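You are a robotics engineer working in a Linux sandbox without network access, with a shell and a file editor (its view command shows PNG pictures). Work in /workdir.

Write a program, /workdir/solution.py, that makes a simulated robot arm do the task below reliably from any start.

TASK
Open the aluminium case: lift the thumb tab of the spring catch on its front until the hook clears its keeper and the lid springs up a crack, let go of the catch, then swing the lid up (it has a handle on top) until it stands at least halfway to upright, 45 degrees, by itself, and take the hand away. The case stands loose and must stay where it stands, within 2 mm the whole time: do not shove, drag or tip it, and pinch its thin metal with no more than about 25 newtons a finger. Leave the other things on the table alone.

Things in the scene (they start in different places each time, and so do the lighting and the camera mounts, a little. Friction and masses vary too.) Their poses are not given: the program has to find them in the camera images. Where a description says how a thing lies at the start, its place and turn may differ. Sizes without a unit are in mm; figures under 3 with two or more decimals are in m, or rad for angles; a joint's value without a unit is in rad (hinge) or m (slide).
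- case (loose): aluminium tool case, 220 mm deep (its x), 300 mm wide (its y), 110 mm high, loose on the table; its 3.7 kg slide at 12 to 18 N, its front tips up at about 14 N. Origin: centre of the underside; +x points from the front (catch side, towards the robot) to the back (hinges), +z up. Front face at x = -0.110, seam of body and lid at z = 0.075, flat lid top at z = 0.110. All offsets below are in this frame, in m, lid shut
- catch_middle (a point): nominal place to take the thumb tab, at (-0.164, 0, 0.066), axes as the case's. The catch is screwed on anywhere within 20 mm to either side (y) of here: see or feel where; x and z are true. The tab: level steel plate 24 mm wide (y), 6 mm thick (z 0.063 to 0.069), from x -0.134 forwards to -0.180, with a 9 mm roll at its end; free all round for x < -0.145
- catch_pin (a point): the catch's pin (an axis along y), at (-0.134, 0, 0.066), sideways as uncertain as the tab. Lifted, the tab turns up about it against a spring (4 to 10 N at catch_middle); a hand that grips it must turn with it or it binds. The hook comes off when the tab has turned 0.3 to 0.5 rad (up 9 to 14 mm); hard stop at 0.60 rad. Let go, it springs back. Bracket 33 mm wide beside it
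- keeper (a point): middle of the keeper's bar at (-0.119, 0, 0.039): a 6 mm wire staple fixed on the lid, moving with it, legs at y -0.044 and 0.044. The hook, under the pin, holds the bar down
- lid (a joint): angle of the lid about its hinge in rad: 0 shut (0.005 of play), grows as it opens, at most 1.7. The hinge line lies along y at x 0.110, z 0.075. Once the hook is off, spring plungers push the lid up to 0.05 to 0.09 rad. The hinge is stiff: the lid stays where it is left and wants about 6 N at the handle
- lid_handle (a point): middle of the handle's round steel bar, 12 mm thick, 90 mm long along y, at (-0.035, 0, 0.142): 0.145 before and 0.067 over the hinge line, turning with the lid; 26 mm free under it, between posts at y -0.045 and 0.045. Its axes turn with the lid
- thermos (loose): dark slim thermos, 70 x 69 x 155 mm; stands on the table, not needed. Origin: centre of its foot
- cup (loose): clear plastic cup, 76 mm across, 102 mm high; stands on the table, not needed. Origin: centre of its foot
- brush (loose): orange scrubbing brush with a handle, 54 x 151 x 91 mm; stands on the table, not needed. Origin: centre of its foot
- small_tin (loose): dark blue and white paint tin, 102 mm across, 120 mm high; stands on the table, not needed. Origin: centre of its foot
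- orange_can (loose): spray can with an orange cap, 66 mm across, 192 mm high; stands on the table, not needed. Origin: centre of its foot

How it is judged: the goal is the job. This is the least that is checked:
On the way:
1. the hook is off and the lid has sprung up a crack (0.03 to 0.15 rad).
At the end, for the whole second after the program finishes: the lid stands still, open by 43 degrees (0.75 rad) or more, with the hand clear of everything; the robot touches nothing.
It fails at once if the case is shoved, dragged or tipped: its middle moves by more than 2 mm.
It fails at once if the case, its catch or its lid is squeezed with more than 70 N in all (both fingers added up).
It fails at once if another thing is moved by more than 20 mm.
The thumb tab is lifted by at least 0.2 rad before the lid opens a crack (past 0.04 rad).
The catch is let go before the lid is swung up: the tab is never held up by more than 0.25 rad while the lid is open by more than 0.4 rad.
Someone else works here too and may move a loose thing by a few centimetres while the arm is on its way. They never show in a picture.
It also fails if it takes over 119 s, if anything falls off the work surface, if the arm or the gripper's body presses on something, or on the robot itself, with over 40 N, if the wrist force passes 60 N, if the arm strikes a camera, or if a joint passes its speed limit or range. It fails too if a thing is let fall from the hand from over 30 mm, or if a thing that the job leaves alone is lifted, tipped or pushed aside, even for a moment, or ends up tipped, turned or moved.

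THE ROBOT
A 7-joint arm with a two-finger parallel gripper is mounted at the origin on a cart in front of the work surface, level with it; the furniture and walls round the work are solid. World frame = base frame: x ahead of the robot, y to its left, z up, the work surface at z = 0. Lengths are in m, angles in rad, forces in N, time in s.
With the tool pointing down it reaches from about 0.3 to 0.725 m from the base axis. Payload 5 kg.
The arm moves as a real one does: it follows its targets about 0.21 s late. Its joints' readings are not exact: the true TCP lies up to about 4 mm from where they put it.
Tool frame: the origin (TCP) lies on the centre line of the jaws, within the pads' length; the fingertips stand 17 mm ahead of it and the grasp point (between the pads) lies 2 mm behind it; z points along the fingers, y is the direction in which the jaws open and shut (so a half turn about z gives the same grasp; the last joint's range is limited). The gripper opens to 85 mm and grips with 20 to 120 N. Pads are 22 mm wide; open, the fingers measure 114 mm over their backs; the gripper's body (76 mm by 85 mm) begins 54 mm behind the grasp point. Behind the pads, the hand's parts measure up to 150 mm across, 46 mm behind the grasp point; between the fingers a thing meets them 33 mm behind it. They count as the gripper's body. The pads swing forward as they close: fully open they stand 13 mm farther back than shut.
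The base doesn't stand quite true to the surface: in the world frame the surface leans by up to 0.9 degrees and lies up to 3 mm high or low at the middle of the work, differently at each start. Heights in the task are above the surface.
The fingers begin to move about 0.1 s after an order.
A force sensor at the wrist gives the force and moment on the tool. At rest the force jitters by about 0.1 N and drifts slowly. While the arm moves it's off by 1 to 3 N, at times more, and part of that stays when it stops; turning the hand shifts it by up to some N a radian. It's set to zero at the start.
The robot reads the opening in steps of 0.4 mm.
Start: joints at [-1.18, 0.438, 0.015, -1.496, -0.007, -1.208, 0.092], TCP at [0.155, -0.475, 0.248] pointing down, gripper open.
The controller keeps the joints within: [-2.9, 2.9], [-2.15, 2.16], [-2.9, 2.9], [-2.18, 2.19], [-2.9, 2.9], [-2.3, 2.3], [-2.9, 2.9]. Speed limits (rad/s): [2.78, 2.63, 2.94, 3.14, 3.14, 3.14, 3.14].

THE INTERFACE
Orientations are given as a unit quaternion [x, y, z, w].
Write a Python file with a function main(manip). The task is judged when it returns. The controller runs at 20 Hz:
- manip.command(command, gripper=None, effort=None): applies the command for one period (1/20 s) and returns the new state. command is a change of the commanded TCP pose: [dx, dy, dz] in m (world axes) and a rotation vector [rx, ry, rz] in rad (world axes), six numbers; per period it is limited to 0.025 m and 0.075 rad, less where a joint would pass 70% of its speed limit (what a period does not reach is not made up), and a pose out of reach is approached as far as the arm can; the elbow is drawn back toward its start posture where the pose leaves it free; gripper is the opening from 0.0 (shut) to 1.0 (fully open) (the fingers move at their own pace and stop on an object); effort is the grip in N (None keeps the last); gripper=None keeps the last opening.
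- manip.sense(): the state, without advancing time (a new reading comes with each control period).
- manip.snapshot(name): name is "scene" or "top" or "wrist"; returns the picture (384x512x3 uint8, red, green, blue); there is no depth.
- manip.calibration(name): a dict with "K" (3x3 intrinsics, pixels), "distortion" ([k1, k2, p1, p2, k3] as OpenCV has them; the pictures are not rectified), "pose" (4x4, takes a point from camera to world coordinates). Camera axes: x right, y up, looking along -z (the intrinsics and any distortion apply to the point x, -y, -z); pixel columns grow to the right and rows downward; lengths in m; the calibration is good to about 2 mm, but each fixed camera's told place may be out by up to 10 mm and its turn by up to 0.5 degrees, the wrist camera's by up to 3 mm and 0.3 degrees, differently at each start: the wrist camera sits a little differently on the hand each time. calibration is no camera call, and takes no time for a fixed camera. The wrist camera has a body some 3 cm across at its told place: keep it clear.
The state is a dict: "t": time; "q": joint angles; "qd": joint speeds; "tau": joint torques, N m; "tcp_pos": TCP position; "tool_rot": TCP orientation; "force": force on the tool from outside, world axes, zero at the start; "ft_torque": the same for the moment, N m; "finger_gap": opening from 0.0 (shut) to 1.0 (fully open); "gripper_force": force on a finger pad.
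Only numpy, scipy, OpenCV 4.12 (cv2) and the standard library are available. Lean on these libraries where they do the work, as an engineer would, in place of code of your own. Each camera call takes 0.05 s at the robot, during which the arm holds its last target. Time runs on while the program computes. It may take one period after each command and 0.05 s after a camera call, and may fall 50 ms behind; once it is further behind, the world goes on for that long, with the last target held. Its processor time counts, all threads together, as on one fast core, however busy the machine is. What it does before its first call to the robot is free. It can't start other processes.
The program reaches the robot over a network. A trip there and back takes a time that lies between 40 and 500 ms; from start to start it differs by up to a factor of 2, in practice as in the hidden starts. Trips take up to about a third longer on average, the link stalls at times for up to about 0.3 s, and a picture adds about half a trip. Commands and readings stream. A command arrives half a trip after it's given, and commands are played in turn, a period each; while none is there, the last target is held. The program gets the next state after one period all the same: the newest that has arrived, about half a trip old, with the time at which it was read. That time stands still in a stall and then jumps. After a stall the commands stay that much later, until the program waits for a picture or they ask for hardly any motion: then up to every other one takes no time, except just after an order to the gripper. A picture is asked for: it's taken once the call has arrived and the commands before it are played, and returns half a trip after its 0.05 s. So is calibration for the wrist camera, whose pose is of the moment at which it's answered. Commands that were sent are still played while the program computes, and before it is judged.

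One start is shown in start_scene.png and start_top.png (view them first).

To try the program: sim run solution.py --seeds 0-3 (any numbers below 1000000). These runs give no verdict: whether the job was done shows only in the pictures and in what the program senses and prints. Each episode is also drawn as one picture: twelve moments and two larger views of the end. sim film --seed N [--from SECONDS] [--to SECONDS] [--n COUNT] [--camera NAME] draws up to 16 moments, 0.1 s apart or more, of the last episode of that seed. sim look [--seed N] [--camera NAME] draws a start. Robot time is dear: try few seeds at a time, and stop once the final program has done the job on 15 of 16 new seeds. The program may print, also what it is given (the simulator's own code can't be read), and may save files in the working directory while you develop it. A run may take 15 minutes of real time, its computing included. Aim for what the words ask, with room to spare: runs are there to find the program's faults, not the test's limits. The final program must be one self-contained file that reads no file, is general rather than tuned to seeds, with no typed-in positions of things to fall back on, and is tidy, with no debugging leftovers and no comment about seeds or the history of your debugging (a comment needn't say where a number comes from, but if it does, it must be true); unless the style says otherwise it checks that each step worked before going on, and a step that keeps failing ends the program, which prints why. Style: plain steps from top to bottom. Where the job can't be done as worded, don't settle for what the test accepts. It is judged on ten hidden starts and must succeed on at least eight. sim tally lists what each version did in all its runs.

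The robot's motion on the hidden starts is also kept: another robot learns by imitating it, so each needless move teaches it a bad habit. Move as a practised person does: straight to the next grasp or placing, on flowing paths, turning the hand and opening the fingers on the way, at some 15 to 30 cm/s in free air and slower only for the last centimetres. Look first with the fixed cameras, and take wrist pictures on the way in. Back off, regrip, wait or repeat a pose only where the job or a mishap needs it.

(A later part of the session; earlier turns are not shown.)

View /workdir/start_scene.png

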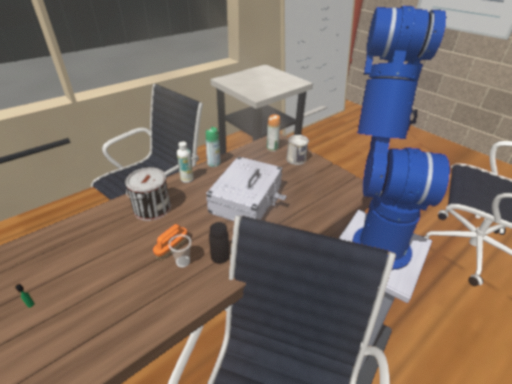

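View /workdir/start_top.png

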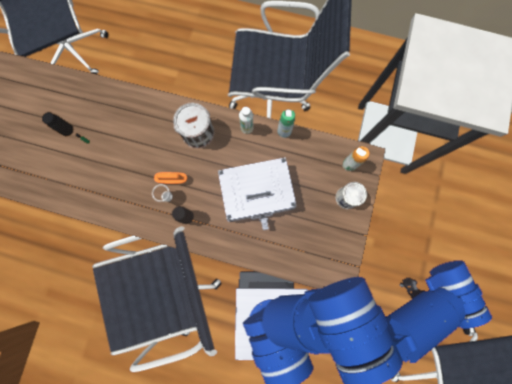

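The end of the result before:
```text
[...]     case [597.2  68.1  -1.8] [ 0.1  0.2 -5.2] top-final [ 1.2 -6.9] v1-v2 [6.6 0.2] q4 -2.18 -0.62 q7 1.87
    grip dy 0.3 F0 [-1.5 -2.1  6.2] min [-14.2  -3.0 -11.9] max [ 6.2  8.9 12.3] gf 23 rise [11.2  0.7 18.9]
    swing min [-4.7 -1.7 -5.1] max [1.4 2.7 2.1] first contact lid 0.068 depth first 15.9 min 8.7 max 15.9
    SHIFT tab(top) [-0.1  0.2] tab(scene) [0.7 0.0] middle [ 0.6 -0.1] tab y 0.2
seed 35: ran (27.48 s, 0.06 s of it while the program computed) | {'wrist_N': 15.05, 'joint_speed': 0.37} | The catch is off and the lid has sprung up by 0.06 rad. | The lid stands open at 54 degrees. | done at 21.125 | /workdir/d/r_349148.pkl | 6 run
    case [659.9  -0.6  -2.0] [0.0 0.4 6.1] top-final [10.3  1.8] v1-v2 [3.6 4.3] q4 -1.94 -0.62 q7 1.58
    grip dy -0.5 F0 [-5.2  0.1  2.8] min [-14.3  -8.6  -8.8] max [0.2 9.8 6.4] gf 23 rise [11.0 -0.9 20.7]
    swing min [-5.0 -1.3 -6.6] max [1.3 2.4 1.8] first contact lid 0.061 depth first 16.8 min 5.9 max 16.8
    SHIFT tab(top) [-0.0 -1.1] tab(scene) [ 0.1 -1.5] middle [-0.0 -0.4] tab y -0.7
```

```bash
cd /workdir; python3 -c "
from solution import *
import pickle
log,pics,cal,fits=pickle.load(open('d/r_335646.pkl','rb'))
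T=cal['top'];print(find_case_from_above(View(pics[0][1],T['K'],T['distortion'],T['pose'][:3,3],Rot.from_matrix(T['pose'][:3,:3]))))
for p in pics: print(p[2]['tcp_pos'],p[2]['q'].round(2))
I=[p[1][:,:,::-1] for p in pics]
log,pics,cal,fits=pickle.load(open('d/r_352944.pkl','rb'));print(fits,[p[2]['t'] for p in pics])
I+=[pics[k][1][:,:,::-1] for k in (0,2,3)]
cv2.imwrite('d/w.png',np.vstack([np.hstack(I[k:k+3]) for k in (0,3,6)]))"; python3 tr.py d/r_352944.pkl 4 3.5 10.5; echo;  python3 tr.py d/r_299729.pkl 3 15.3 18.5; echo; python3 tr.py d/r_341358.pkl 3 16.5 19.5
```

View /workdir/d/w.png

```text
Case(origin=array([0.58202732, 0.21035148, 0.        ]), angles=array([0.        , 0.        , 0.09275631]), catch_y=0.0)
[ 0.15522263 -0.47492244  0.24777613] [-1.18  0.44  0.02 -1.5  -0.01 -1.21  0.09]
[ 0.15522299 -0.47492097  0.24777628] [-1.18  0.44  0.02 -1.5  -0.01 -1.21  0.09]
[0.51414035 0.06577951 0.27674321] [ 1.14  1.16 -1.54 -2.18  2.4  -0.89 -1.3 ]
[0.53370441 0.17606124 0.25008665] [ 1.29  0.97 -1.3  -1.86  1.78 -0.48 -0.97]
[0.50632121 0.05723688 0.25233482] [ 0.82  0.72 -1.03 -1.54  0.78 -0.96 -0.44]
[ 0.42769505 -0.06768167  0.24981217] [ 0.48  0.36 -0.75 -1.8   0.47 -0.82 -0.58]
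[(array([ 0.60384294,  0.06762235, -0.00181809]), array([ 0.00121794,  0.00421447, -0.09255647]), np.float64(-0.0013826545383906982)), (array([ 0.59722822,  0.06813759, -0.00179451]), array([ 0.00121793,  0.00421445, -0.09137696]), np.float64(-0.0013826552558794498))] [0.7667, 1.2, 6.6667, 8.5833, 13.65, 21.55]
3.64  c [-122.9 -179.7  251.0] m [-125.4 -264.2  252.4] tilt 0.550 F [-0.2  0.4 -1.3] g 50 q4 -2.15 tau2 12 +0---++
3.84  c [-126.4 -127.5  251.1] m [-121.9 -224.5  255.7] tilt 0.610 F [ 1.1 -0.2 -1.2] g 50 q4 -2.17 tau2 66 ++---++
4.05  c [-134.7  -72.9  251.1] m [-123.2 -183.0  250.7] tilt 0.647 F [ 1.0 -0.9 -0.4] g 50 q4 -2.18 tau2 56 ++--++0
4.25  c [-145.1  -26.0  251.2] m [-129.3 -136.8  246.7] tilt 0.687 F [ 1.1 -1.2 -0.3] g 50 q4 -2.18 tau2 37 ++--++-
4.44  c [-149.6   -8.8  251.2] m [-137.8  -86.8  246.3] tilt 0.735 F [ 0.8 -0.5  0.2] g 50 q4 -2.18 tau2 2 ++-0++-
4.64  c [-149.8   -8.1  251.2] m [-147.1  -46.3  247.2] tilt 0.775 F [ 1.0 -0.1  0.3] g 50 q4 -2.18 tau2 -32 ++-0++-
4.85  c [-149.8   -8.1  251.2] m [-151.2  -31.8  247.9] tilt 0.791 F [0.3 0.4 0.0] g 50 q4 -2.18 tau2 -5 ++-0++-
5.04  c [-149.8   -8.1  251.2] m [-150.6  -35.7  249.2] tilt 0.798 F [ 0.6 -0.2  0.1] g 50 q4 -2.18 tau2 1 0+-0++-
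5.25  c [-149.8   -8.1  251.2] m [-150.4  -37.0  249.2] tilt 0.799 F [0.5 0.1 0.2] g 50 q4 -2.18 tau2 0 ++-0+0-
5.45  c [-149.8   -8.1  251.2] m [-150.5  -36.6  249.3] tilt 0.799 F [ 0.6 -0.0  0.3] g 50 q4 -2.18 tau2 2 +000000
5.65  c [-149.8   -8.1  251.2] m [-150.5  -36.6  249.4] tilt 0.800 F [0.6 0.1 0.2] g 50 q4 -2.18 tau2 3 0000000
5.85  c [-149.8   -8.1  251.2] m [-150.5  -36.6  249.4] tilt 0.800 F [ 0.7 -0.0  0.2] g 50 q4 -2.18 tau2 3 0000000
6.05  c [-149.8   -8.1  251.2] m [-150.5  -36.7  249.4] tilt 0.800 F [ 0.6 -0.0  0.2] g 50 q4 -2.18 tau2 3 0000000
6.24  c [-149.8   -8.1  251.2] m [-150.5  -36.7  249.4] tilt 0.800 F [0.6 0.0 0.2] g 50 q4 -2.18 tau2 3 0000000
6.82  c [-149.9   -7.9  250.6] m [-150.5  -36.7  249.4] tilt 0.800 F [ 0.7 -0.0  0.2] g 50 q4 -2.18 tau2 3 0000000
7.03  c [-151.8   -5.0  238.5] m [-150.5  -36.7  249.4] tilt 0.800 F [ 0.8 -0.0  0.2] g 50 q4 -2.18 tau2 3 0000000
7.22  c [-157.1    3.4  204.4] m [-150.0  -37.3  249.5] tilt 0.800 F [ 0.3 -0.1  0.4] g 50 q4 -2.18 tau2 1 -0++00-
7.41  c [-163.6   13.6  163.0] m [-151.4  -32.5  234.4] tilt 0.765 F [0.0 0.1 1.3] g 50 q4 -2.17 tau2 12 -0++---
7.62  c [-169.5   22.8  125.4] m [-156.7  -23.5  198.3] tilt 0.676 F [ 0.3 -0.2  1.6] g 50 q4 -2.16 tau2 18 -+++---
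7.83  c [-172.3   27.1  107.6] m [-162.4  -13.7  158.4] tilt 0.578 F [-0.1 -0.6  0.3] g 50 q4 -2.14 tau2 13 -+++---
8.03  c [-172.6   27.5  105.9] m [-167.3   -6.0  124.6] tilt 0.495 F [ 1.0  0.6 -0.1] g 50 q4 -2.11 tau2 -20 -+++---
8.21  c [-172.6   27.5  105.9] m [-170.7   -3.0  109.5] tilt 0.455 F [ 0.4 -0.5 -0.1] g 50 q4 -2.10 tau2 -28 -+++---
8.73  c [-172.7   27.5  105.8] m [-172.8   -0.5  104.8] tilt 0.440 F [ 0.4  0.2 -0.1] g 50 q4 -2.10 tau2 -11 -+00000
8.93  c [-173.8   27.5  103.9] m [-173.0   -0.7  104.5] tilt 0.439 F [0.4 0.0 0.1] g 50 q4 -2.10 tau2 -8 000+--0
9.13  c [-175.6   27.3   96.5] m [-175.0    2.6  102.5] tilt 0.420 F [ 0.2 -0.1 -0.1] g 50 q4 -2.09 tau2 6 -+0+--+
9.32  c [-176.4   27.2   84.6] m [-176.5    4.7   99.2] tilt 0.367 F [-0.3  0.1  0.2] g 50 q4 -2.04 tau2 6 -+-+--+
9.54  c [-176.5   27.2   77.4] m [-175.6    0.6   92.8] tilt 0.275 F [0.5 0.0 1.3] g 50 q4 -1.97 tau2 -7 -+++--+
9.73  c [-176.5   27.2   76.7] m [-175.0   -2.3   83.2] tilt 0.195 F [ 1.0 -0.0 -0.2] g 50 q4 -1.91 tau2 -34 -+++--+
9.94  c [-176.5   27.2   76.7] m [-176.5   -2.2   76.1] tilt 0.150 F [-0.0  0.1  0.0] g 50 q4 -1.88 tau2 -57 -0++--+
10.12  c [-176.5   27.2   76.7] m [-177.8   -2.0   73.0] tilt 0.137 F [ 0.1  0.0 -0.2] g 50 q4 -1.88 tau2 -118 --+0-0+
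10.34  c [-176.5   27.2   76.7] m [-177.0    0.6   75.4] tilt 0.136 F [-0.3 -0.0 -0.1] g 41 q4 -1.88 tau2 -90 --+--++

15.40  c [-42.2   1.2 169.9] m [-110.8    6.8  172.2] tilt -0.087 F [-1.3 -0.2  0.4] g 85 q4 -1.50 tau2 -88 0---+++
15.56  c [-27.1   0.5 162.5] m [-87.4   2.0 177.0] tilt 0.011 F [-1.2 -0.1  0.5] g 85 q4 -1.52 tau2 -88 +---+++
15.70  c [-14.4   0.1 154.9] m [-67.8   0.3 176.8] tilt 0.099 F [-1.0  1.1  0.4] g 85 q4 -1.54 tau2 -86 +---+++
15.86  c [ -4.3   0.0 149.6] m [-47.9  -0.7 173.2] tilt 0.196 F [ 0.0 -0.1 -0.0] g 85 q4 -1.58 tau2 -52 +0--+++
16.01 lid -0.26 d -57.3 c [  1.5  -0.0 147.8] m [-30.4  -1.1 171.4] tilt 0.292 F [-1.3  0.1 -0.5] g 85 q4 -1.62 tau2 21 ++--+++
16.14 lid -0.12 d -26.5 c [  2.9  -0.0 147.5] m [-18.1  -1.2 165.7] tilt 0.365 F [-0.4  0.0 -0.6] g 85 q4 -1.65 tau2 16 ++--+++
16.30 lid -0.05 d -3.8 c [  2.9  -0.0 147.5] m [ -7.6  -1.3 157.8] tilt 0.434 F [-0.6 -0.1  0.4] g 85 q4 -1.68 tau2 -12 ++--+++
16.43 lid -0.01 d 7.3 c [  2.9  -0.0 147.5] m [ -1.7  -1.2 154.0] tilt 0.473 F [-0.8  0.4 -0.1] g 85 q4 -1.69 tau2 -44 ++--+++
16.61 lid 0.01 d 13.6 c [  2.9  -0.0 147.5] m [  2.3  -0.1 152.4] tilt 0.498 F [-0.2  0.2 -0.2] g 85 q4 -1.70 tau2 -38 ++--0++
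16.76 lid 0.01 d 15.8 c [  3.1  -0.0 147.8] m [  3.6  -0.3 151.5] tilt 0.505 F [0.2 0.0 0.1] g 85 q4 -1.70 tau2 -23 ++0--++
16.91 lid 0.01 d 16.5 c [  3.9  -0.0 149.3] m [  3.6  -2.7 150.2] tilt 0.506 F [-0.1  0.4 -0.3] g 85 q4 -1.71 tau2 -26 0+0--++
17.04 lid 0.01 d 16.6 c [  6.1  -0.0 153.0] m [  3.6  -4.6 150.0] tilt 0.507 F [ 0.0  0.1 -0.3] g 85 q4 -1.71 tau2 -31 00+--++
17.19 lid 0.00 d 16.7 c [ 10.0  -0.0 159.2] m [  3.1  -1.7 148.5] tilt 0.504 F [ 0.0 -0.1 -0.2] g 85 q4 -1.71 tau2 -49 00+0-0+
17.36 lid -0.02 d 15.3 c [ 15.6  -0.0 167.0] m [  1.0   0.8 145.7] tilt 0.490 F [-0.3  0.7  0.3] g 85 q4 -1.71 tau2 -80 -0++--+
17.51 lid 0.00 d 16.0 c [ 22.5  -0.0 175.3] m [  3.2  -0.4 148.1] tilt 0.467 F [ 0.5  0.8 -1.1] g 85 q4 -1.68 tau2 -101 -0++--+
17.62 lid 0.04 d 16.4 c [ 30.2  -0.0 183.3] m [  5.9  -0.7 151.7] tilt 0.441 F [ 0.1 -0.1 -0.5] g 85 q4 -1.64 tau2 -98 -0++--+
17.81 lid 0.11 d 15.2 c [ 38.5  -0.0 190.8] m [ 11.2  -0.2 160.9] tilt 0.388 F [-3.5 -1.7 -4.7] g 85 q4 -1.57 tau2 -55 -0++--+
17.95 lid 0.20 d 14.0 c [ 47.4  -0.0 197.8] m [ 18.9   0.5 172.5] tilt 0.350 F [-2.9  0.3 -4.0] g 85 q4 -1.49 tau2 -6 -+++--+
18.09 lid 0.28 d 13.2 c [ 57.0  -0.0 204.2] m [ 26.3   0.8 181.3] tilt 0.308 F [-3.3  0.7 -4.2] g 85 q4 -1.41 tau2 -15 -+++--+
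18.12 lid 0.29 d 13.1 c [ 67.0  -0.0 210.0] m [ 27.6   0.9 182.6] tilt 0.301 F [-2.8  1.1 -4.4] g 85 q4 -1.40 tau2 -18 -+++--+
18.41 lid 0.43 d 12.5 c [ 77.5  -0.0 215.2] m [ 44.1   1.1 196.6] tilt 0.225 F [-5.7  0.7 -0.5] g 85 q4 -1.23 tau2 -39 -+++--+

16.61  c [-33.1   1.1 165.6] m [-89.1   5.7 177.3] tilt 0.047 F [ 0.2  0.4 -0.1] g 85 q4 -1.54 tau2 -79 +---+++
16.77  c [-19.2   0.3 158.3] m [-66.9   2.9 177.3] tilt 0.148 F [-0.5 -0.2  0.6] g 85 q4 -1.58 tau2 -49 +0--+++
16.92  c [ -7.8   0.0 152.4] m [-47.0   1.7 178.1] tilt 0.248 F [0.4 0.7 0.6] g 85 q4 -1.61 tau2 30 ++--0++
17.07 lid -0.22 d -50.7 c [ -0.3   0.0 149.8] m [-31.0   1.0 172.3] tilt 0.338 F [-1.4  0.2  0.1] g 85 q4 -1.64 tau2 28 ++--0++
17.22 lid -0.11 d -21.4 c [  2.4  -0.0 149.4] m [-17.9  -0.4 164.0] tilt 0.417 F [-0.7  0.7 -1.1] g 85 q4 -1.66 tau2 21 ++--0++
17.37 lid -0.05 d -1.8 c [  2.6  -0.0 149.3] m [ -8.0  -1.3 157.2] tilt 0.482 F [ 0.8  0.6 -0.1] g 85 q4 -1.66 tau2 -25 ++-0+++
17.49 lid -0.03 d 6.8 c [  2.6  -0.0 149.3] m [ -3.8  -2.7 152.8] tilt 0.516 F [-0.1  0.6  0.1] g 85 q4 -1.66 tau2 -65 ++-0+++
17.66 lid -0.02 d 11.8 c [  2.6  -0.0 149.3] m [ -1.2  -2.5 150.6] tilt 0.538 F [-0.3  0.3 -0.4] g 85 q4 -1.66 tau2 -55 ++-00++
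17.82 lid -0.00 d 14.8 c [  2.8  -0.0 149.6] m [  1.6  -1.2 151.5] tilt 0.549 F [ 0.2  0.3 -0.0] g 85 q4 -1.66 tau2 -26 ++00-++
17.97 lid 0.01 d 16.8 c [  3.6  -0.0 151.1] m [  3.5  -1.5 151.9] tilt 0.554 F [ 0.0  0.5 -0.1] g 85 q4 -1.66 tau2 -29 ++00-++
18.12 lid 0.03 d 18.1 c [  5.8  -0.0 154.8] m [  5.1  -2.2 153.0] tilt 0.557 F [0.3 0.2 0.3] g 85 q4 -1.66 tau2 -39 0000-0+
18.26 lid 0.02 d 18.3 c [  9.8  -0.0 160.8] m [  5.1  -0.5 152.2] tilt 0.556 F [ 0.6 -0.0  0.2] g 85 q4 -1.66 tau2 -85 -0+0-0+
18.40 lid -0.02 d 16.4 c [ 15.5  -0.0 168.5] m [  1.4  -0.4 147.0] tilt 0.534 F [4.7 2.1 6.7] g 85 q4 -1.66 tau2 -134 --++--+
18.57 lid 0.02 d 16.2 c [ 22.4  -0.0 176.7] m [  4.4  -0.8 152.1] tilt 0.503 F [0.3 0.4 0.2] g 85 q4 -1.62 tau2 -106 --++--0
18.73 lid 0.07 d 15.6 c [ 30.1  -0.0 184.6] m [  8.2  -0.9 158.2] tilt 0.457 F [-3.2 -0.8 -4.7] g 85 q4 -1.57 tau2 -103 --++---
18.88 lid 0.14 d 15.6 c [ 38.5  -0.0 192.0] m [ 13.6  -0.7 164.9] tilt 0.406 F [-5.7 -1.6 -3.2] g 85 q4 -1.50 tau2 -98 --++---
19.01 lid 0.20 d 15.5 c [ 47.5  -0.0 199.0] m [ 19.8  -0.6 172.1] tilt 0.362 F [-8.5 -1.6 -0.2] g 85 q4 -1.43 tau2 -95 -0++---
19.16 lid 0.30 d 14.3 c [ 57.0  -0.0 205.3] m [ 28.8  -0.1 183.1] tilt 0.320 F [-1.7 -0.5 -4.0] g 85 q4 -1.35 tau2 -35 -0++---
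19.32 lid 0.40 d 11.1 c [ 67.1  -0.0 211.1] m [ 39.2   0.8 196.1] tilt 0.279 F [-3.5  0.3 -3.2] g 85 q4 -1.26 tau2 -10 -+++---
19.48 lid 0.47 d 10.6 c [ 77.6  -0.0 216.2] m [ 48.1   1.0 202.8] tilt 0.242 F [-3.5  0.8 -3.8] g 85 q4 -1.17 tau2 -25 -+++---
```

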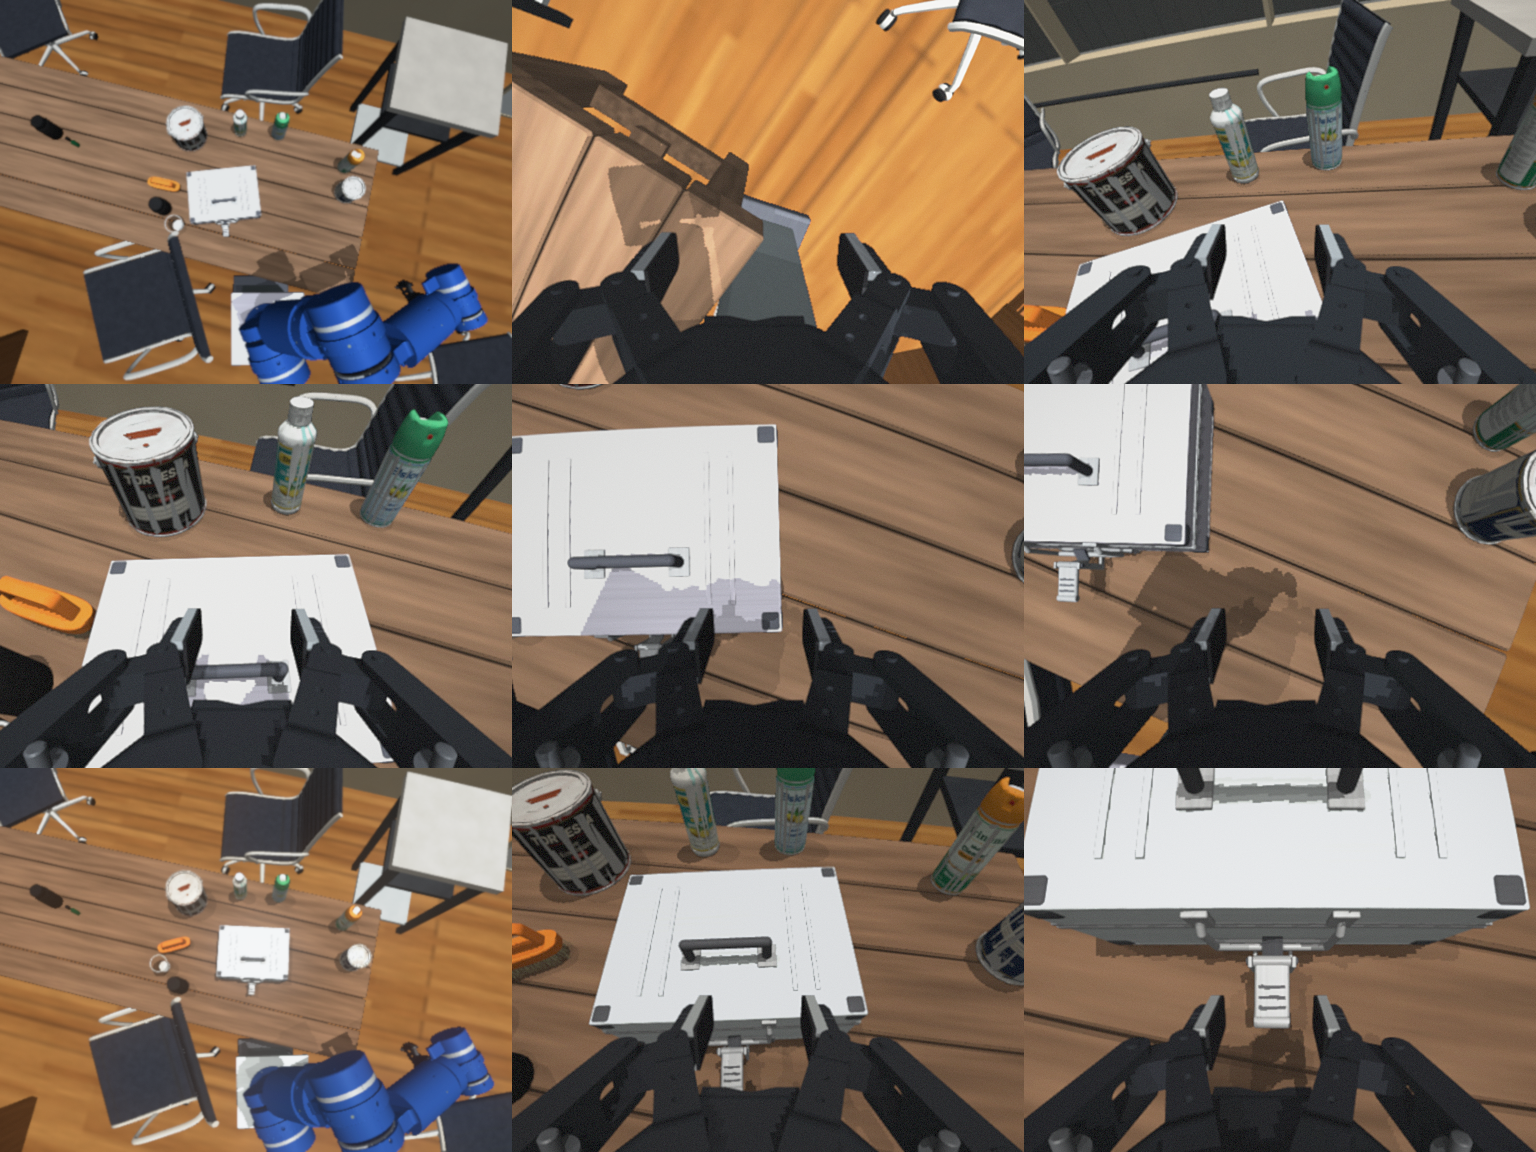

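```bash
cd /workdir; python3 - <<'E'
s=open('solution.py').read()
def rep(a,b):
    global s
    assert s.count(a)==1,a
    s=s.replace(a,b)
s=s.replace(', arm.state["q"])',')')
rep("wanted, joints):","wanted):")
rep('''    return least_squares(misses, np.r_[joints[:6], wanted], method="lm", xtol=1e-3).x[6]
''','''    x, y, _ = pose_at(wanted)[0]
    guess = np.array([np.arctan2(y, x), 0.5, 0.0, -1.5, 0.0, -0.9, wanted])
    leeway = np.array([0.9, 1.0, 0.5, 1.2, 1.2, 1.2, 0.35])
    return least_squares(misses, guess, bounds=(guess - leeway, guess + leeway), xtol=1e-3).x[6]
''')
rep("(0.017, 0.012)","(0.0155, 0.009)")
rep('''    lid = 0.0
    for _ in range(3):
        swing_lid(arm, case, max(lid - 0.07, -0.005))
''','''    lid = 0.0
    for _ in range(3):
        swing_lid(arm, case, max(lid - 0.04, LID_CRACK))
''')
rep('''            case = spot_tab(view, case)
            continue''','''            spotted = spot_tab(view, case)
            if np.linalg.norm(spotted.origin - case.origin) < 0.10:
                case = spotted
            continue''')
open('solution.py','w').write(s)
E
cat > t6.py <<'E'
from solution import *
import time
np.set_printoptions(precision=2,suppress=True,linewidth=190)
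r=np.random.default_rng(0);O=[]
for i in range(300):
    x,y,a=r.uniform([.53,-.12,-.8],[.70,.25,.65]);c=Case(np.array([x,y,0]),np.array([0,0,a]));t=time.time()
    O.append([np.hypot(*c.point(TAB_HOLD)[:2]),np.hypot(*c.point(HINGE)[:2]),a-np.arctan2(y,x),reachable_tilt(lambda t:(c.point([-.15,0,.25]),tab_hand(c,t)),VIEW_TILT),reachable_tilt(lambda t:tab_pose(c,0,t),TAB_TILT),reachable_tilt(lambda t:handle_pose(c,0,t,0),HANDLE_TILT),reachable_tilt(lambda t:handle_pose(c,.95,t,0),OPEN_TILT),time.time()-t])
O=np.array(O);print(np.percentile(O,[0,5,50,95,100],axis=0));print(O[O[:,0].argsort()][:45:3]);print(O[O[:,1].argsort()][-40::4])
E
OMP_NUM_THREADS=1 python3 t6.py
```

```text
[[ 0.36  0.62 -1.14  0.25 -0.04  0.43  0.1   0.07]
 [ 0.38  0.64 -0.99  0.31  0.02  0.48  0.1   0.08]
 [ 0.48  0.73 -0.19  0.31  0.18  0.59  0.15  0.11]
 [ 0.57  0.8   0.54  0.31  0.18  0.66  0.38  0.19]
 [ 0.67  0.84  0.76  0.31  0.18  0.66  0.45  0.24]]
[[ 0.36  0.64 -0.2   0.25 -0.04  0.43  0.1   0.08]
 [ 0.37  0.64 -0.35  0.28 -0.01  0.43  0.1   0.08]
 [ 0.38  0.66 -0.09  0.28 -0.    0.46  0.1   0.08]
 [ 0.38  0.67 -0.08  0.3   0.01  0.46  0.1   0.09]
 [ 0.38  0.64 -0.42  0.31  0.02  0.45  0.1   0.1 ]
 [ 0.38  0.66  0.25  0.31  0.03  0.65  0.1   0.18]
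 [ 0.39  0.66 -0.31  0.31  0.03  0.47  0.1   0.16]
 [ 0.39  0.68 -0.09  0.31  0.04  0.47  0.1   0.18]
 [ 0.4   0.68 -0.19  0.31  0.05  0.48  0.1   0.1 ]
 [ 0.4   0.66  0.34  0.31  0.08  0.64  0.1   0.11]
 [ 0.4   0.69  0.01  0.31  0.06  0.48  0.1   0.08]
 [ 0.4   0.68  0.14  0.31  0.07  0.52  0.1   0.07]
 [ 0.41  0.64 -0.58  0.31  0.09  0.5   0.1   0.1 ]
 [ 0.41  0.7  -0.03  0.31  0.09  0.49  0.11  0.08]
 [ 0.41  0.67  0.42  0.31  0.17  0.65  0.1   0.12]]
[[ 0.52  0.79  0.34  0.31  0.18  0.66  0.31  0.1 ]
 [ 0.6   0.79 -0.8   0.31  0.18  0.66  0.38  0.08]
 [ 0.53  0.79  0.37  0.31  0.18  0.66  0.32  0.14]
 [ 0.55  0.8  -0.53  0.31  0.18  0.61  0.34  0.1 ]
 [ 0.54  0.8   0.44  0.31  0.18  0.66  0.36  0.09]
 [ 0.55  0.8   0.47  0.31  0.18  0.66  0.37  0.09]
 [ 0.52  0.8  -0.02  0.31  0.18  0.58  0.33  0.1 ]
 [ 0.55  0.81 -0.36  0.31  0.18  0.61  0.37  0.12]
 [ 0.55  0.82 -0.3   0.31  0.18  0.61  0.38  0.12]
 [ 0.55  0.83  0.24  0.31  0.18  0.66  0.41  0.08]]
```

```bash
cd /workdir; cat solution.py rec.py > dev.py; sim run dev.py --seeds 32,34,40-45 > o5.txt; python3 sm.py o5.txt
```

```text
seed 32: ran (26.94 s, 0.07 s of it while the program computed) | {'wrist_N': 16.85, 'joint_speed': 0.39} | The catch is off and the lid has sprung up by 0.10 rad. | The lid stands open at 55 degrees. | done at 21.6917 | /workdir/d/r_335646.pkl
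    case [575.4 188.9  -2.3] [-0.0  0.3  4.8] top-final [ 8.4 20.8] v1-v2 [-3.9 -2.8] q4 -2.09 -0.59 q7 1.9
    grip dy -0.7 F0 [-5.7 -4.5  6.6] min [-11.3 -11.3 -12.4] max [ 5.5  7.9 10.8] gf 23 rise [10.6  1.3 20.4]
    swing min [-5.1 -2.4 -4.9] max [1.4 2.7 1.8] first contact lid 0.067 depth first 14.2 min 7.5 max 14.2
    SHIFT tab(top) [0.3 0.2] tab(scene) [0.3 0.5] middle [0.2 0.1] tab y 0.2
seed 34: ran (25.96 s, 0.16 s of it while the program computed) | {'wrist_N': 16.3, 'joint_speed': 0.41} | The catch is off and the lid has sprung up by 0.06 rad. | The lid stands open at 54 degrees. | done at 19.85 | /workdir/d/r_352944.pkl
    case [595.0  66.7  -4.9] [ 0.0  0.7 -5.3] top-final [ 3.3 -5.2] v1-v2 [-0.1 -2.7] q4 -2.09 -0.63 q7 1.87
    grip dy 0.1 F0 [-4.7  2.4  6.1] min [-14.1  -9.6  -7.1] max [ 4.8  9.7 10.6] gf 23 rise [11.0  0.4 20.5]
    swing min [-4.7 -1.2 -5.2] max [1.4 2.9 1.8] first contact lid 0.087 depth first 13.9 min 6.1 max 13.9
    SHIFT tab(top) [ 0.6 -1.4] tab(scene) [ 1.1 -1.8] middle [ 1.5 -0.8] tab y -1.4
seed 40: ran (28.46 s, 0.12 s of it while the program computed) | {'wrist_N': 17.86, 'joint_speed': 0.47} | The catch is off and the lid has sprung up by 0.09 rad. | The lid stands open at 54 degrees. | done at 22.65 | /workdir/d/r_336435.pkl
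    case [628.4  90.9  -2.3] [ -0.1   0.9 -24.2] top-final [ -3.4 -15.3] v1-v2 [-1.3  1.7] q4 -1.87 -0.55 q7 2.4
    grip dy -1.3 F0 [-5.4 -6.0  7.2] min [-12.7 -16.0 -12.9] max [5.5 5.1 9.9] gf 23 rise [10.3  1.7 21.3]
    swing min [-4.8 -1.4 -5.2] max [1.2 2.5 2.2] first contact lid 0.078 depth first 14.1 min 3.1 max 14.1
    SHIFT tab(top) [-0.1  1.5] tab(scene) [ 0.7 -0.3] middle [0.0 0.6] tab y 1.4
seed 41: ran (7.4 s) | {'wrist_N': 1.61, 'joint_speed': 0.32} | Stopped: the top camera shows no case. | done at 1.5667 | /workdir/d/r_324427.pkl
seed 42: ran (25.07 s, 0.05 s of it while the program computed) | {'wrist_N': 14.78, 'joint_speed': 0.39} | The catch is off and the lid has sprung up by 0.06 rad. | The lid stands open at 54 degrees. | done at 19.4167 | /workdir/d/r_324904.pkl
    case [607.0   7.6   0.5] [0.0 0.4 1.9] top-final [11.6 -4.7] v1-v2 [-0.8 -1.8] q4 -2.09 -0.57 q7 1.67
    grip dy -0.3 F0 [-6.5  2.5  5.0] min [-12.8  -9.8 -10.1] max [5.8 9.4 8.2] gf 23 rise [11.4  1.1 21.0]
    swing min [-5.7 -2.0 -4.6] max [1.2 3.0 2.7] first contact lid 0.072 depth first 13.4 min 8.8 max 13.4
    SHIFT tab(top) [0.2 0.4] tab(scene) [0.0 0.4] middle [0.1 0.2] tab y 0.3
seed 43: ran (6.8 s) | {'wrist_N': 1.65, 'joint_speed': 0.32} | Stopped: the top camera shows no case. | done at 1.525 | /workdir/d/r_347862.pkl
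seed 44: ran (28.32 s, 0.14 s of it while the program computed) | {'wrist_N': 12.92, 'joint_speed': 0.32} | The catch is off and the lid has sprung up by 0.07 rad. | The lid stands open at 55 degrees. | done at 21.6583 | /workdir/d/r_343403.pkl
    case [568.1  84.5  -4.3] [-0.0  0.8 41.1] top-final [12.2 -4.6] v1-v2 [ 0.9 -0.2] q4 -1.99 -0.81 q7 1.17
    grip dy -0.8 F0 [-7.2 -2.0  3.9] min [-12.6  -7.7  -5.4] max [6.5 9.3 6.0] gf 24 rise [10.0  0.3 20.7]
    swing min [-5.6 -3.2 -6.2] max [0.9 2.7 2.9] first contact lid 0.077 depth first 14.2 min 4.7 max 14.2
    SHIFT tab(top) [0.9 0.8] tab(scene) [0.4 1.7] middle [0.3 0.7] tab y 0.8
seed 45: ran (25.97 s, 0.11 s of it while the program computed) | {'wrist_N': 17.2, 'joint_speed': 0.42} | The catch is off and the lid has sprung up by 0.06 rad. | The lid stands open at 54 degrees. | done at 20.3583 | /workdir/d/r_348049.pkl | 8 run
    case [632.0 -23.2  -1.0] [ -0.0   0.8 -13.9] top-final [22.8 -1.4] v1-v2 [0.5 0.1] q4 -2.01 -0.6 q7 1.88
    grip dy 0.0 F0 [-5.3  2.1  6.3] min [-15.3  -6.9  -7.3] max [4.7 9.0 9.7] gf 23 rise [10.9  0.6 21.1]
    swing min [-5.3 -2.5 -4.9] max [1.2 3.4 2.0] first contact lid 0.087 depth first 14.6 min 7.0 max 14.6
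    SHIFT tab(top) [ 1.2 -1.7] tab(scene) [ 0.9 -1.6] middle [ 0.9 -0.7] tab y -2.0
```

```bash
cd /workdir; python3 -c "
from solution import *
import pickle,glob
I=[]
for n in (324427,347862):
    log,pics,cal,fits=pickle.load(open('d/r_%d.pkl'%n,'rb'));im=pics[0][1]
    I.append(np.hstack([im[:,:,::-1],np.dstack([metal_mask(im)*255]*3)]))
cv2.imwrite('d/w.png',cv2.resize(np.vstack(I),None,fx=1.5,fy=1.5))
for f in sorted(glob.glob('d/r_*')):
    log,pics,cal,fits=pickle.load(open(f,'rb'));o=[f]
    for im in [pics[0][1][150:250,190:330]]+[p[1][:230] for p in pics[2:4] if p[0]=='wrist']:
        im=cv2.blur(im,(3,3)).astype(float);r=im[...,2]/(im[...,0]+1);o+=[np.percentile(r,[10,25,50,85,95]).round(2)]
    print(*o)
"
```

View /workdir/d/w.png

```text
d/r_299729.pkl [0.62 0.62 0.63 1.04 1.04] [0.62 0.63 0.9  1.05 1.06] [0.63 0.63 1.03 1.04 1.05]
d/r_302809.pkl [0.59 0.6  0.6  1.01 1.01] [0.58 0.59 0.92 1.   1.01] [0.59 0.6  1.   1.   1.  ]
d/r_317114.pkl [0.59 0.59 0.6  1.02 1.02] [0.6  0.61 0.93 1.04 1.04] [0.61 0.63 0.98 1.03 1.04]
d/r_318225.pkl [0.6  0.6  0.61 1.   1.01] [0.6  0.6  0.62 1.   1.  ] [0.6  0.61 0.99 1.   1.01]
d/r_324427.pkl [0.61 0.62 0.64 1.   1.  ]
d/r_324904.pkl [0.63 0.64 0.66 1.01 1.02] [0.61 0.63 0.97 1.01 1.02] [0.62 0.63 1.   1.01 1.03]
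d/r_335646.pkl [0.62 0.62 0.63 1.01 1.02] [0.61 0.62 0.95 1.   1.  ] [0.61 0.62 0.99 1.   1.03]
d/r_336435.pkl [0.62 0.63 0.65 1.01 1.02] [0.59 0.6  0.84 1.01 1.01] [0.6  0.61 1.01 1.01 1.01]
d/r_339451.pkl [0.59 0.6  0.6  1.   1.01] [0.59 0.6  0.91 1.02 1.03] [0.6  0.6  1.01 1.02 1.02]
d/r_341358.pkl [0.55 0.56 0.58 0.98 0.98] [0.57 0.57 0.64 0.99 1.  ] [0.57 0.57 0.99 0.99 0.99]
d/r_343403.pkl [0.58 0.58 0.59 1.   1.01] [0.59 0.59 0.96 1.   1.01] [0.59 0.6  1.   1.   1.  ]
d/r_345060.pkl [0.61 0.62 0.63 1.   1.  ] [0.62 0.63 0.95 0.99 1.  ] [0.62 0.63 0.99 0.99 1.02]
d/r_347862.pkl [0.55 0.56 0.56 1.01 1.01]
d/r_348049.pkl [0.59 0.59 0.6  1.   1.01] [0.6  0.61 0.97 1.01 1.01] [0.61 0.63 1.   1.   1.02]
d/r_349148.pkl [0.61 0.62 0.65 1.02 1.03] [0.58 0.59 0.86 1.03 1.03] [0.59 0.6  1.01 1.02 1.02]
d/r_352944.pkl [0.59 0.61 0.63 1.01 1.01] [0.57 0.58 0.61 1.02 1.02] [0.58 0.58 1.01 1.01 1.02]
d/r_366296.pkl [0.57 0.57 0.57 0.98 0.98] [0.58 0.58 0.65 0.97 0.97] [0.58 0.6  0.98 0.98 0.99]
d/r_368365.pkl [0.63 0.63 0.64 1.   1.01] [0.61 0.62 0.92 0.99 1.03] [0.61 0.62 0.97 0.99 1.03]
```

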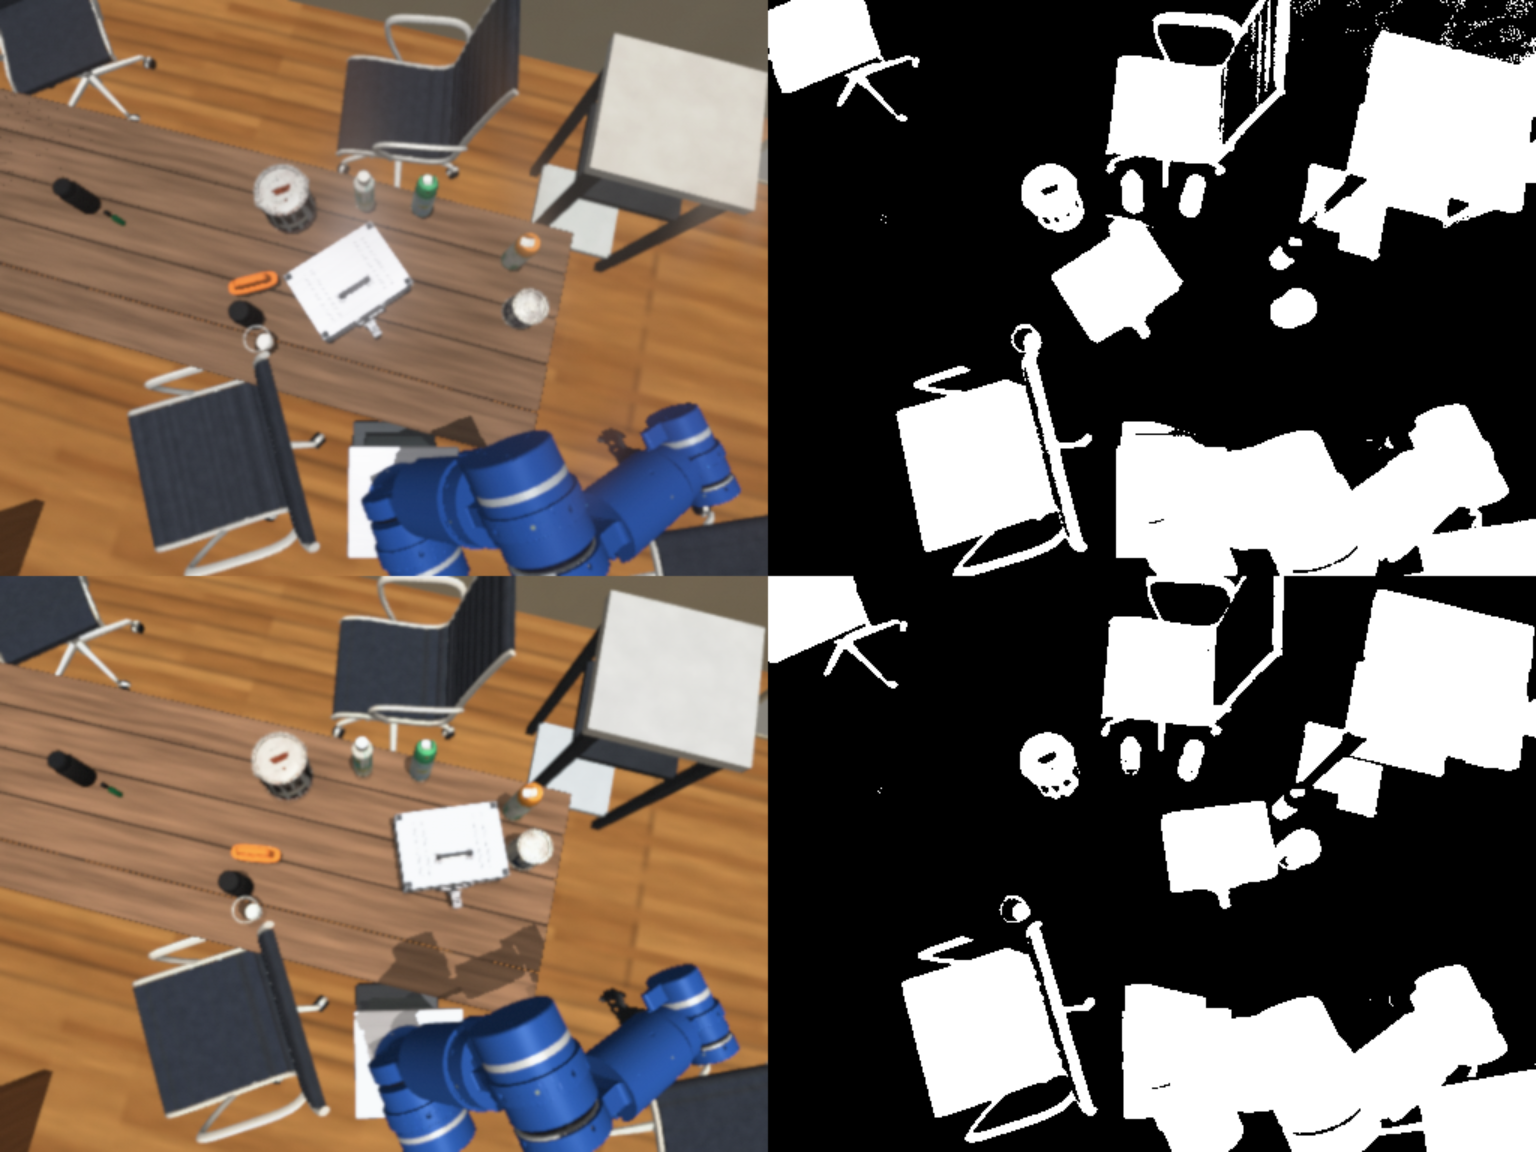

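```bash
cd /workdir; python3 - <<'E'
s=open('solution.py').read()
def rep(a,b):
    global s
    assert s.count(a)==1,a
    s=s.replace(a,b)
a=s.index("def find_case_from_above"); b=s.index("def find_camera_mount")
s=s[:a]+'''def find_case_from_above(view):
    """Rough pose of the case, or None: a bright lid with a dark handle, amid wood, in the top picture."""
    step = 0.005
    grid = plane_grid(np.arange(0.15, 1.05, step), np.arange(-0.6, 0.6, step), LID_TOP)
    plan = replace(view, image=view.resample(grid)).metal()
    span = np.arange(-42, 43) * step
    patch = plane_grid(span, span, 0.0)
    best, best_score = None, 0.55
    for yaw in np.radians(np.arange(-75, 76, 3)):
        x, y, _ = np.moveaxis(patch @ Rot.from_euler("z", yaw).as_matrix(), -1, 0)
        beyond = np.maximum(np.abs(x) - DEPTH / 2, np.abs(y) - WIDTH / 2)
        handle = (np.abs(x - HANDLE[0]) < BAR_RADIUS) & (np.abs(y) < 0.05)
        match = cv2.matchTemplate(plan, np.float32((beyond < 0) & ~handle), cv2.TM_CCOEFF_NORMED)
        _, score, _, (col, row) = cv2.minMaxLoc(match)
        if score > best_score:
            middle = grid[row + len(span) // 2, col + len(span) // 2]
            best, best_score = Case(middle - [0, 0, LID_TOP], np.array([0.0, 0.0, yaw])), score
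    return best


'''+s[b:]
rep('''def metal_mask(image):
    red, blue = image[..., 0], image[..., 2]
    return ((blue > 0.78 * red) & (blue > 52)).astype(np.uint8)
''','''def greyness(image):
    """1 on bare metal, 0 on brown wood and on the black fingers, however they are lit."""
    red, _, blue = cv2.split(image.astype(np.float32))
    return np.clip((blue / (red + 1) - 0.70) / 0.25, 0, 1) * (blue > 50)
''')
rep("metal_mask(colours).astype(np.float32)","greyness(colours)")
rep("np.ones((width, length), np.uint8)","np.ones((width, length), np.float32)")
rep("metal_mask(plan_view(case)), template, cv2.TM_SQDIFF))[2]","greyness(plan_view(case)), template, cv2.TM_CCOEFF))[3]")
rep("TIPPING_FORCE, SLIDING_FORCE = 13.0, 11.0  # N","SLIDING_FORCE = 12.0  # N")
rep('''            if -load[2] > TIPPING_FORCE:
                break
''','')
rep("        start = turn\n","        start = end\n")
rep("np.linalg.norm((arm.force - unloaded)[:2]) >","np.linalg.norm(arm.force - unloaded) >")
rep("max(tilt - turn, MIN_TILT)","max(tilt - TAB_LEAD * turn, MIN_TILT)")
rep("TAB_TURNS =","TAB_LEAD = 1.08  # the hand turns a little more than the tab, so that the pads' friction helps\nTAB_TURNS =")
open('solution.py','w').write(s)
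E
for s in $(seq 50 73); do sim look --seed $s --camera top >/dev/null; done
cat > t7.py <<'E'
src=open('solution.py').read().replace("    return best\n","    print('score %.2f'%best_score,end=' ');return best\n").replace("    if agrees[on_tab]","    print('agree %.2f %.2f'%(agrees[on_tab].mean(),agrees[~on_tab].mean()),end=' ')\n    if agrees[on_tab]").replace("    if agrees.mean()","    print('pads %.2f'%agrees.mean(),end=' ')\n    if agrees.mean()")
exec(src)
import pickle,glob,time,os
np.set_printoptions(precision=1,suppress=True,linewidth=190,floatmode='fixed')
def mk(im,cal): return View(im,cal['K'],cal['distortion'],cal['pose'][:3,3],Rot.from_matrix(cal['pose'][:3,:3]))
for f in sorted(glob.glob('d/r_*')):
    log,pics,cal,fits=pickle.load(open(f,'rb'));print(f[4:10],end=' ');t=time.process_time()
    c=c0=find_case_from_above(mk(pics[0][1],cal['top']));print('%.2fs'%(time.process_time()-t),end=' ')
    if not fits: print(c);continue
    s=pics[1][2];m=find_camera_mount(mk(pics[1][1],cal['wrist']),s['tcp_pos'],Rot.from_quat(s['tool_rot']))
    for k in (0,1):
        s=pics[2+k][2];R=Rot.from_quat(s['tool_rot']);c=fit_case(replace(m,image=pics[2+k][1],pos=s['tcp_pos']+R.apply(m.pos),rot=R*m.rot),c,k==1)
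        if c is None: break
    print(None if c is None else ((c.origin-fits[-1][0])*1e3,(c0.origin-c.origin)[:2]*1e3,'%.1f'%np.degrees(c0.angles-c.angles)[2]))
cal=pickle.load(open('d/start_354474.pkl','rb'))['top'][1];I=[]
for f in sorted(glob.glob('pics/look_*'),key=os.path.getmtime)[-36:]:
    b=cv2.imread(f);v=mk(b[:,:,::-1].copy(),cal);c=find_case_from_above(v)
    cv2.polylines(b,[np.round(v.project(c.point([[-.11,-.15,.11],[-.11,0,.11],[-.18,0,.07],[-.11,0,.11],[-.11,.15,.11],[.11,.15,.11],[.11,-.15,.11]]))).astype(np.int32)],True,(0,0,255));I.append(b[95:275,125:395])
cv2.imwrite('d/t.png',np.vstack([np.hstack(I[k:k+6]) for k in range(0,36,6)]))
E
OMP_NUM_THREADS=1 python3 t7.py
```

View /workdir/d/t.png

```text
299729 score 0.95 0.05s pads 0.95 agree 1.00 1.00 agree 0.98 0.96 (array([-0.0, -0.0, -0.0]), array([-12.6,  -3.8]), '1.2')
302809 score 0.95 0.05s pads 0.90 agree 1.00 1.00 agree 0.98 0.96 (array([-0.0,  0.0, -0.0]), array([12.7,  6.6]), '0.4')
317114 score 0.94 0.05s pads 1.00 agree 1.00 1.00 agree 1.00 0.67 (array([-0.0, -0.0, -0.1]), array([-1.6, 11.8]), '-0.4')
318225 score 0.95 0.05s pads 0.90 agree 1.00 1.00 agree 1.00 0.88 (array([-0.0, -0.0, -0.0]), array([-11.6,   4.8]), '0.9')
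324427 score 0.94 0.05s Case(origin=array([0.6, 0.2, 0.0]), angles=array([0.0, 0.0, 0.6]), catch_y=0.0)
324904 score 0.95 0.05s pads 0.95 agree 1.00 1.00 agree 0.97 0.83 (array([-0.0,  0.0, -0.0]), array([ 8.0, -2.6]), '1.1')
335646 score 0.93 0.05s pads 0.83 agree 1.00 1.00 agree 1.00 0.96 (array([-0.0, -0.0, -0.0]), array([-0.4, 21.2]), '1.2')
336435 score 0.95 0.05s pads 0.88 agree 0.95 0.92 agree 0.95 1.00 (array([-0.0, -0.0, -0.0]), array([-13.4, -10.9]), '0.2')
339451 score 0.95 0.05s pads 0.88 agree 1.00 1.00 agree 1.00 0.92 (array([ 0.0,  0.0, -0.0]), array([8.4, 4.6]), '0.8')
341358 score 0.96 0.05s pads 0.81 agree 1.00 1.00 agree 0.95 0.83 (array([-0.0, -0.0, -0.0]), array([-8.3,  8.1]), '2.1')
343403 score 0.96 0.05s pads 0.81 agree 1.00 1.00 agree 1.00 0.88 (array([ 0.0, -0.0, -0.0]), array([11.9,  0.5]), '0.9')
345060 score 0.94 0.05s pads 0.83 agree 1.00 1.00 agree 1.00 0.88 (array([-0.0,  0.0,  0.0]), array([-0.1, -8.0]), '3.3')
347862 score 0.94 0.05s Case(origin=array([ 0.6, -0.1,  0.0]), angles=array([0.0, 0.0, 0.1]), catch_y=0.0)
348049 score 0.94 0.05s pads 0.86 agree 1.00 1.00 agree 1.00 0.96 (array([-0.0, -0.0,  0.0]), array([13.0, -6.8]), '1.9')
349148 score 0.94 0.05s pads 0.81 agree 1.00 1.00 agree 1.00 0.92 (array([-0.0, -0.0,  0.0]), array([0.1, 0.7]), '-0.1')
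352944 score 0.96 0.05s pads 0.86 agree 1.00 1.00 agree 0.98 0.92 (array([-0.0, -0.0,  0.0]), array([-0.0, -6.6]), '-0.7')
366296 score 0.96 0.05s pads 0.90 agree 1.00 1.00 agree 1.00 0.92 (array([ 0.0, -0.0, -0.0]), array([-5.0, 12.4]), '0.4')
368365 score 0.95 0.05s pads 0.93 agree 1.00 0.91 agree 1.00 1.00 (array([-0.0,  0.0,  0.0]), array([2.8, 0.4]), '1.9')
score 0.94 score 0.95 score 0.93 score 0.94 score 0.94 score 0.94 score 0.96 score 0.95 score 0.95 score 0.95 score 0.94 score 0.96 score 0.96 score 0.94 score 0.93 score 0.96 score 0.95 score 0.96 score 0.95 score 0.95 score 0.95 score 0.95 score 0.95 score 0.94 score 0.95 score 0.96 score 0.95 score 0.95 score 0.95 score 0.96 score 0.95 score 0.95 score 0.95 score 0.95 score 0.94 score 0.95
```

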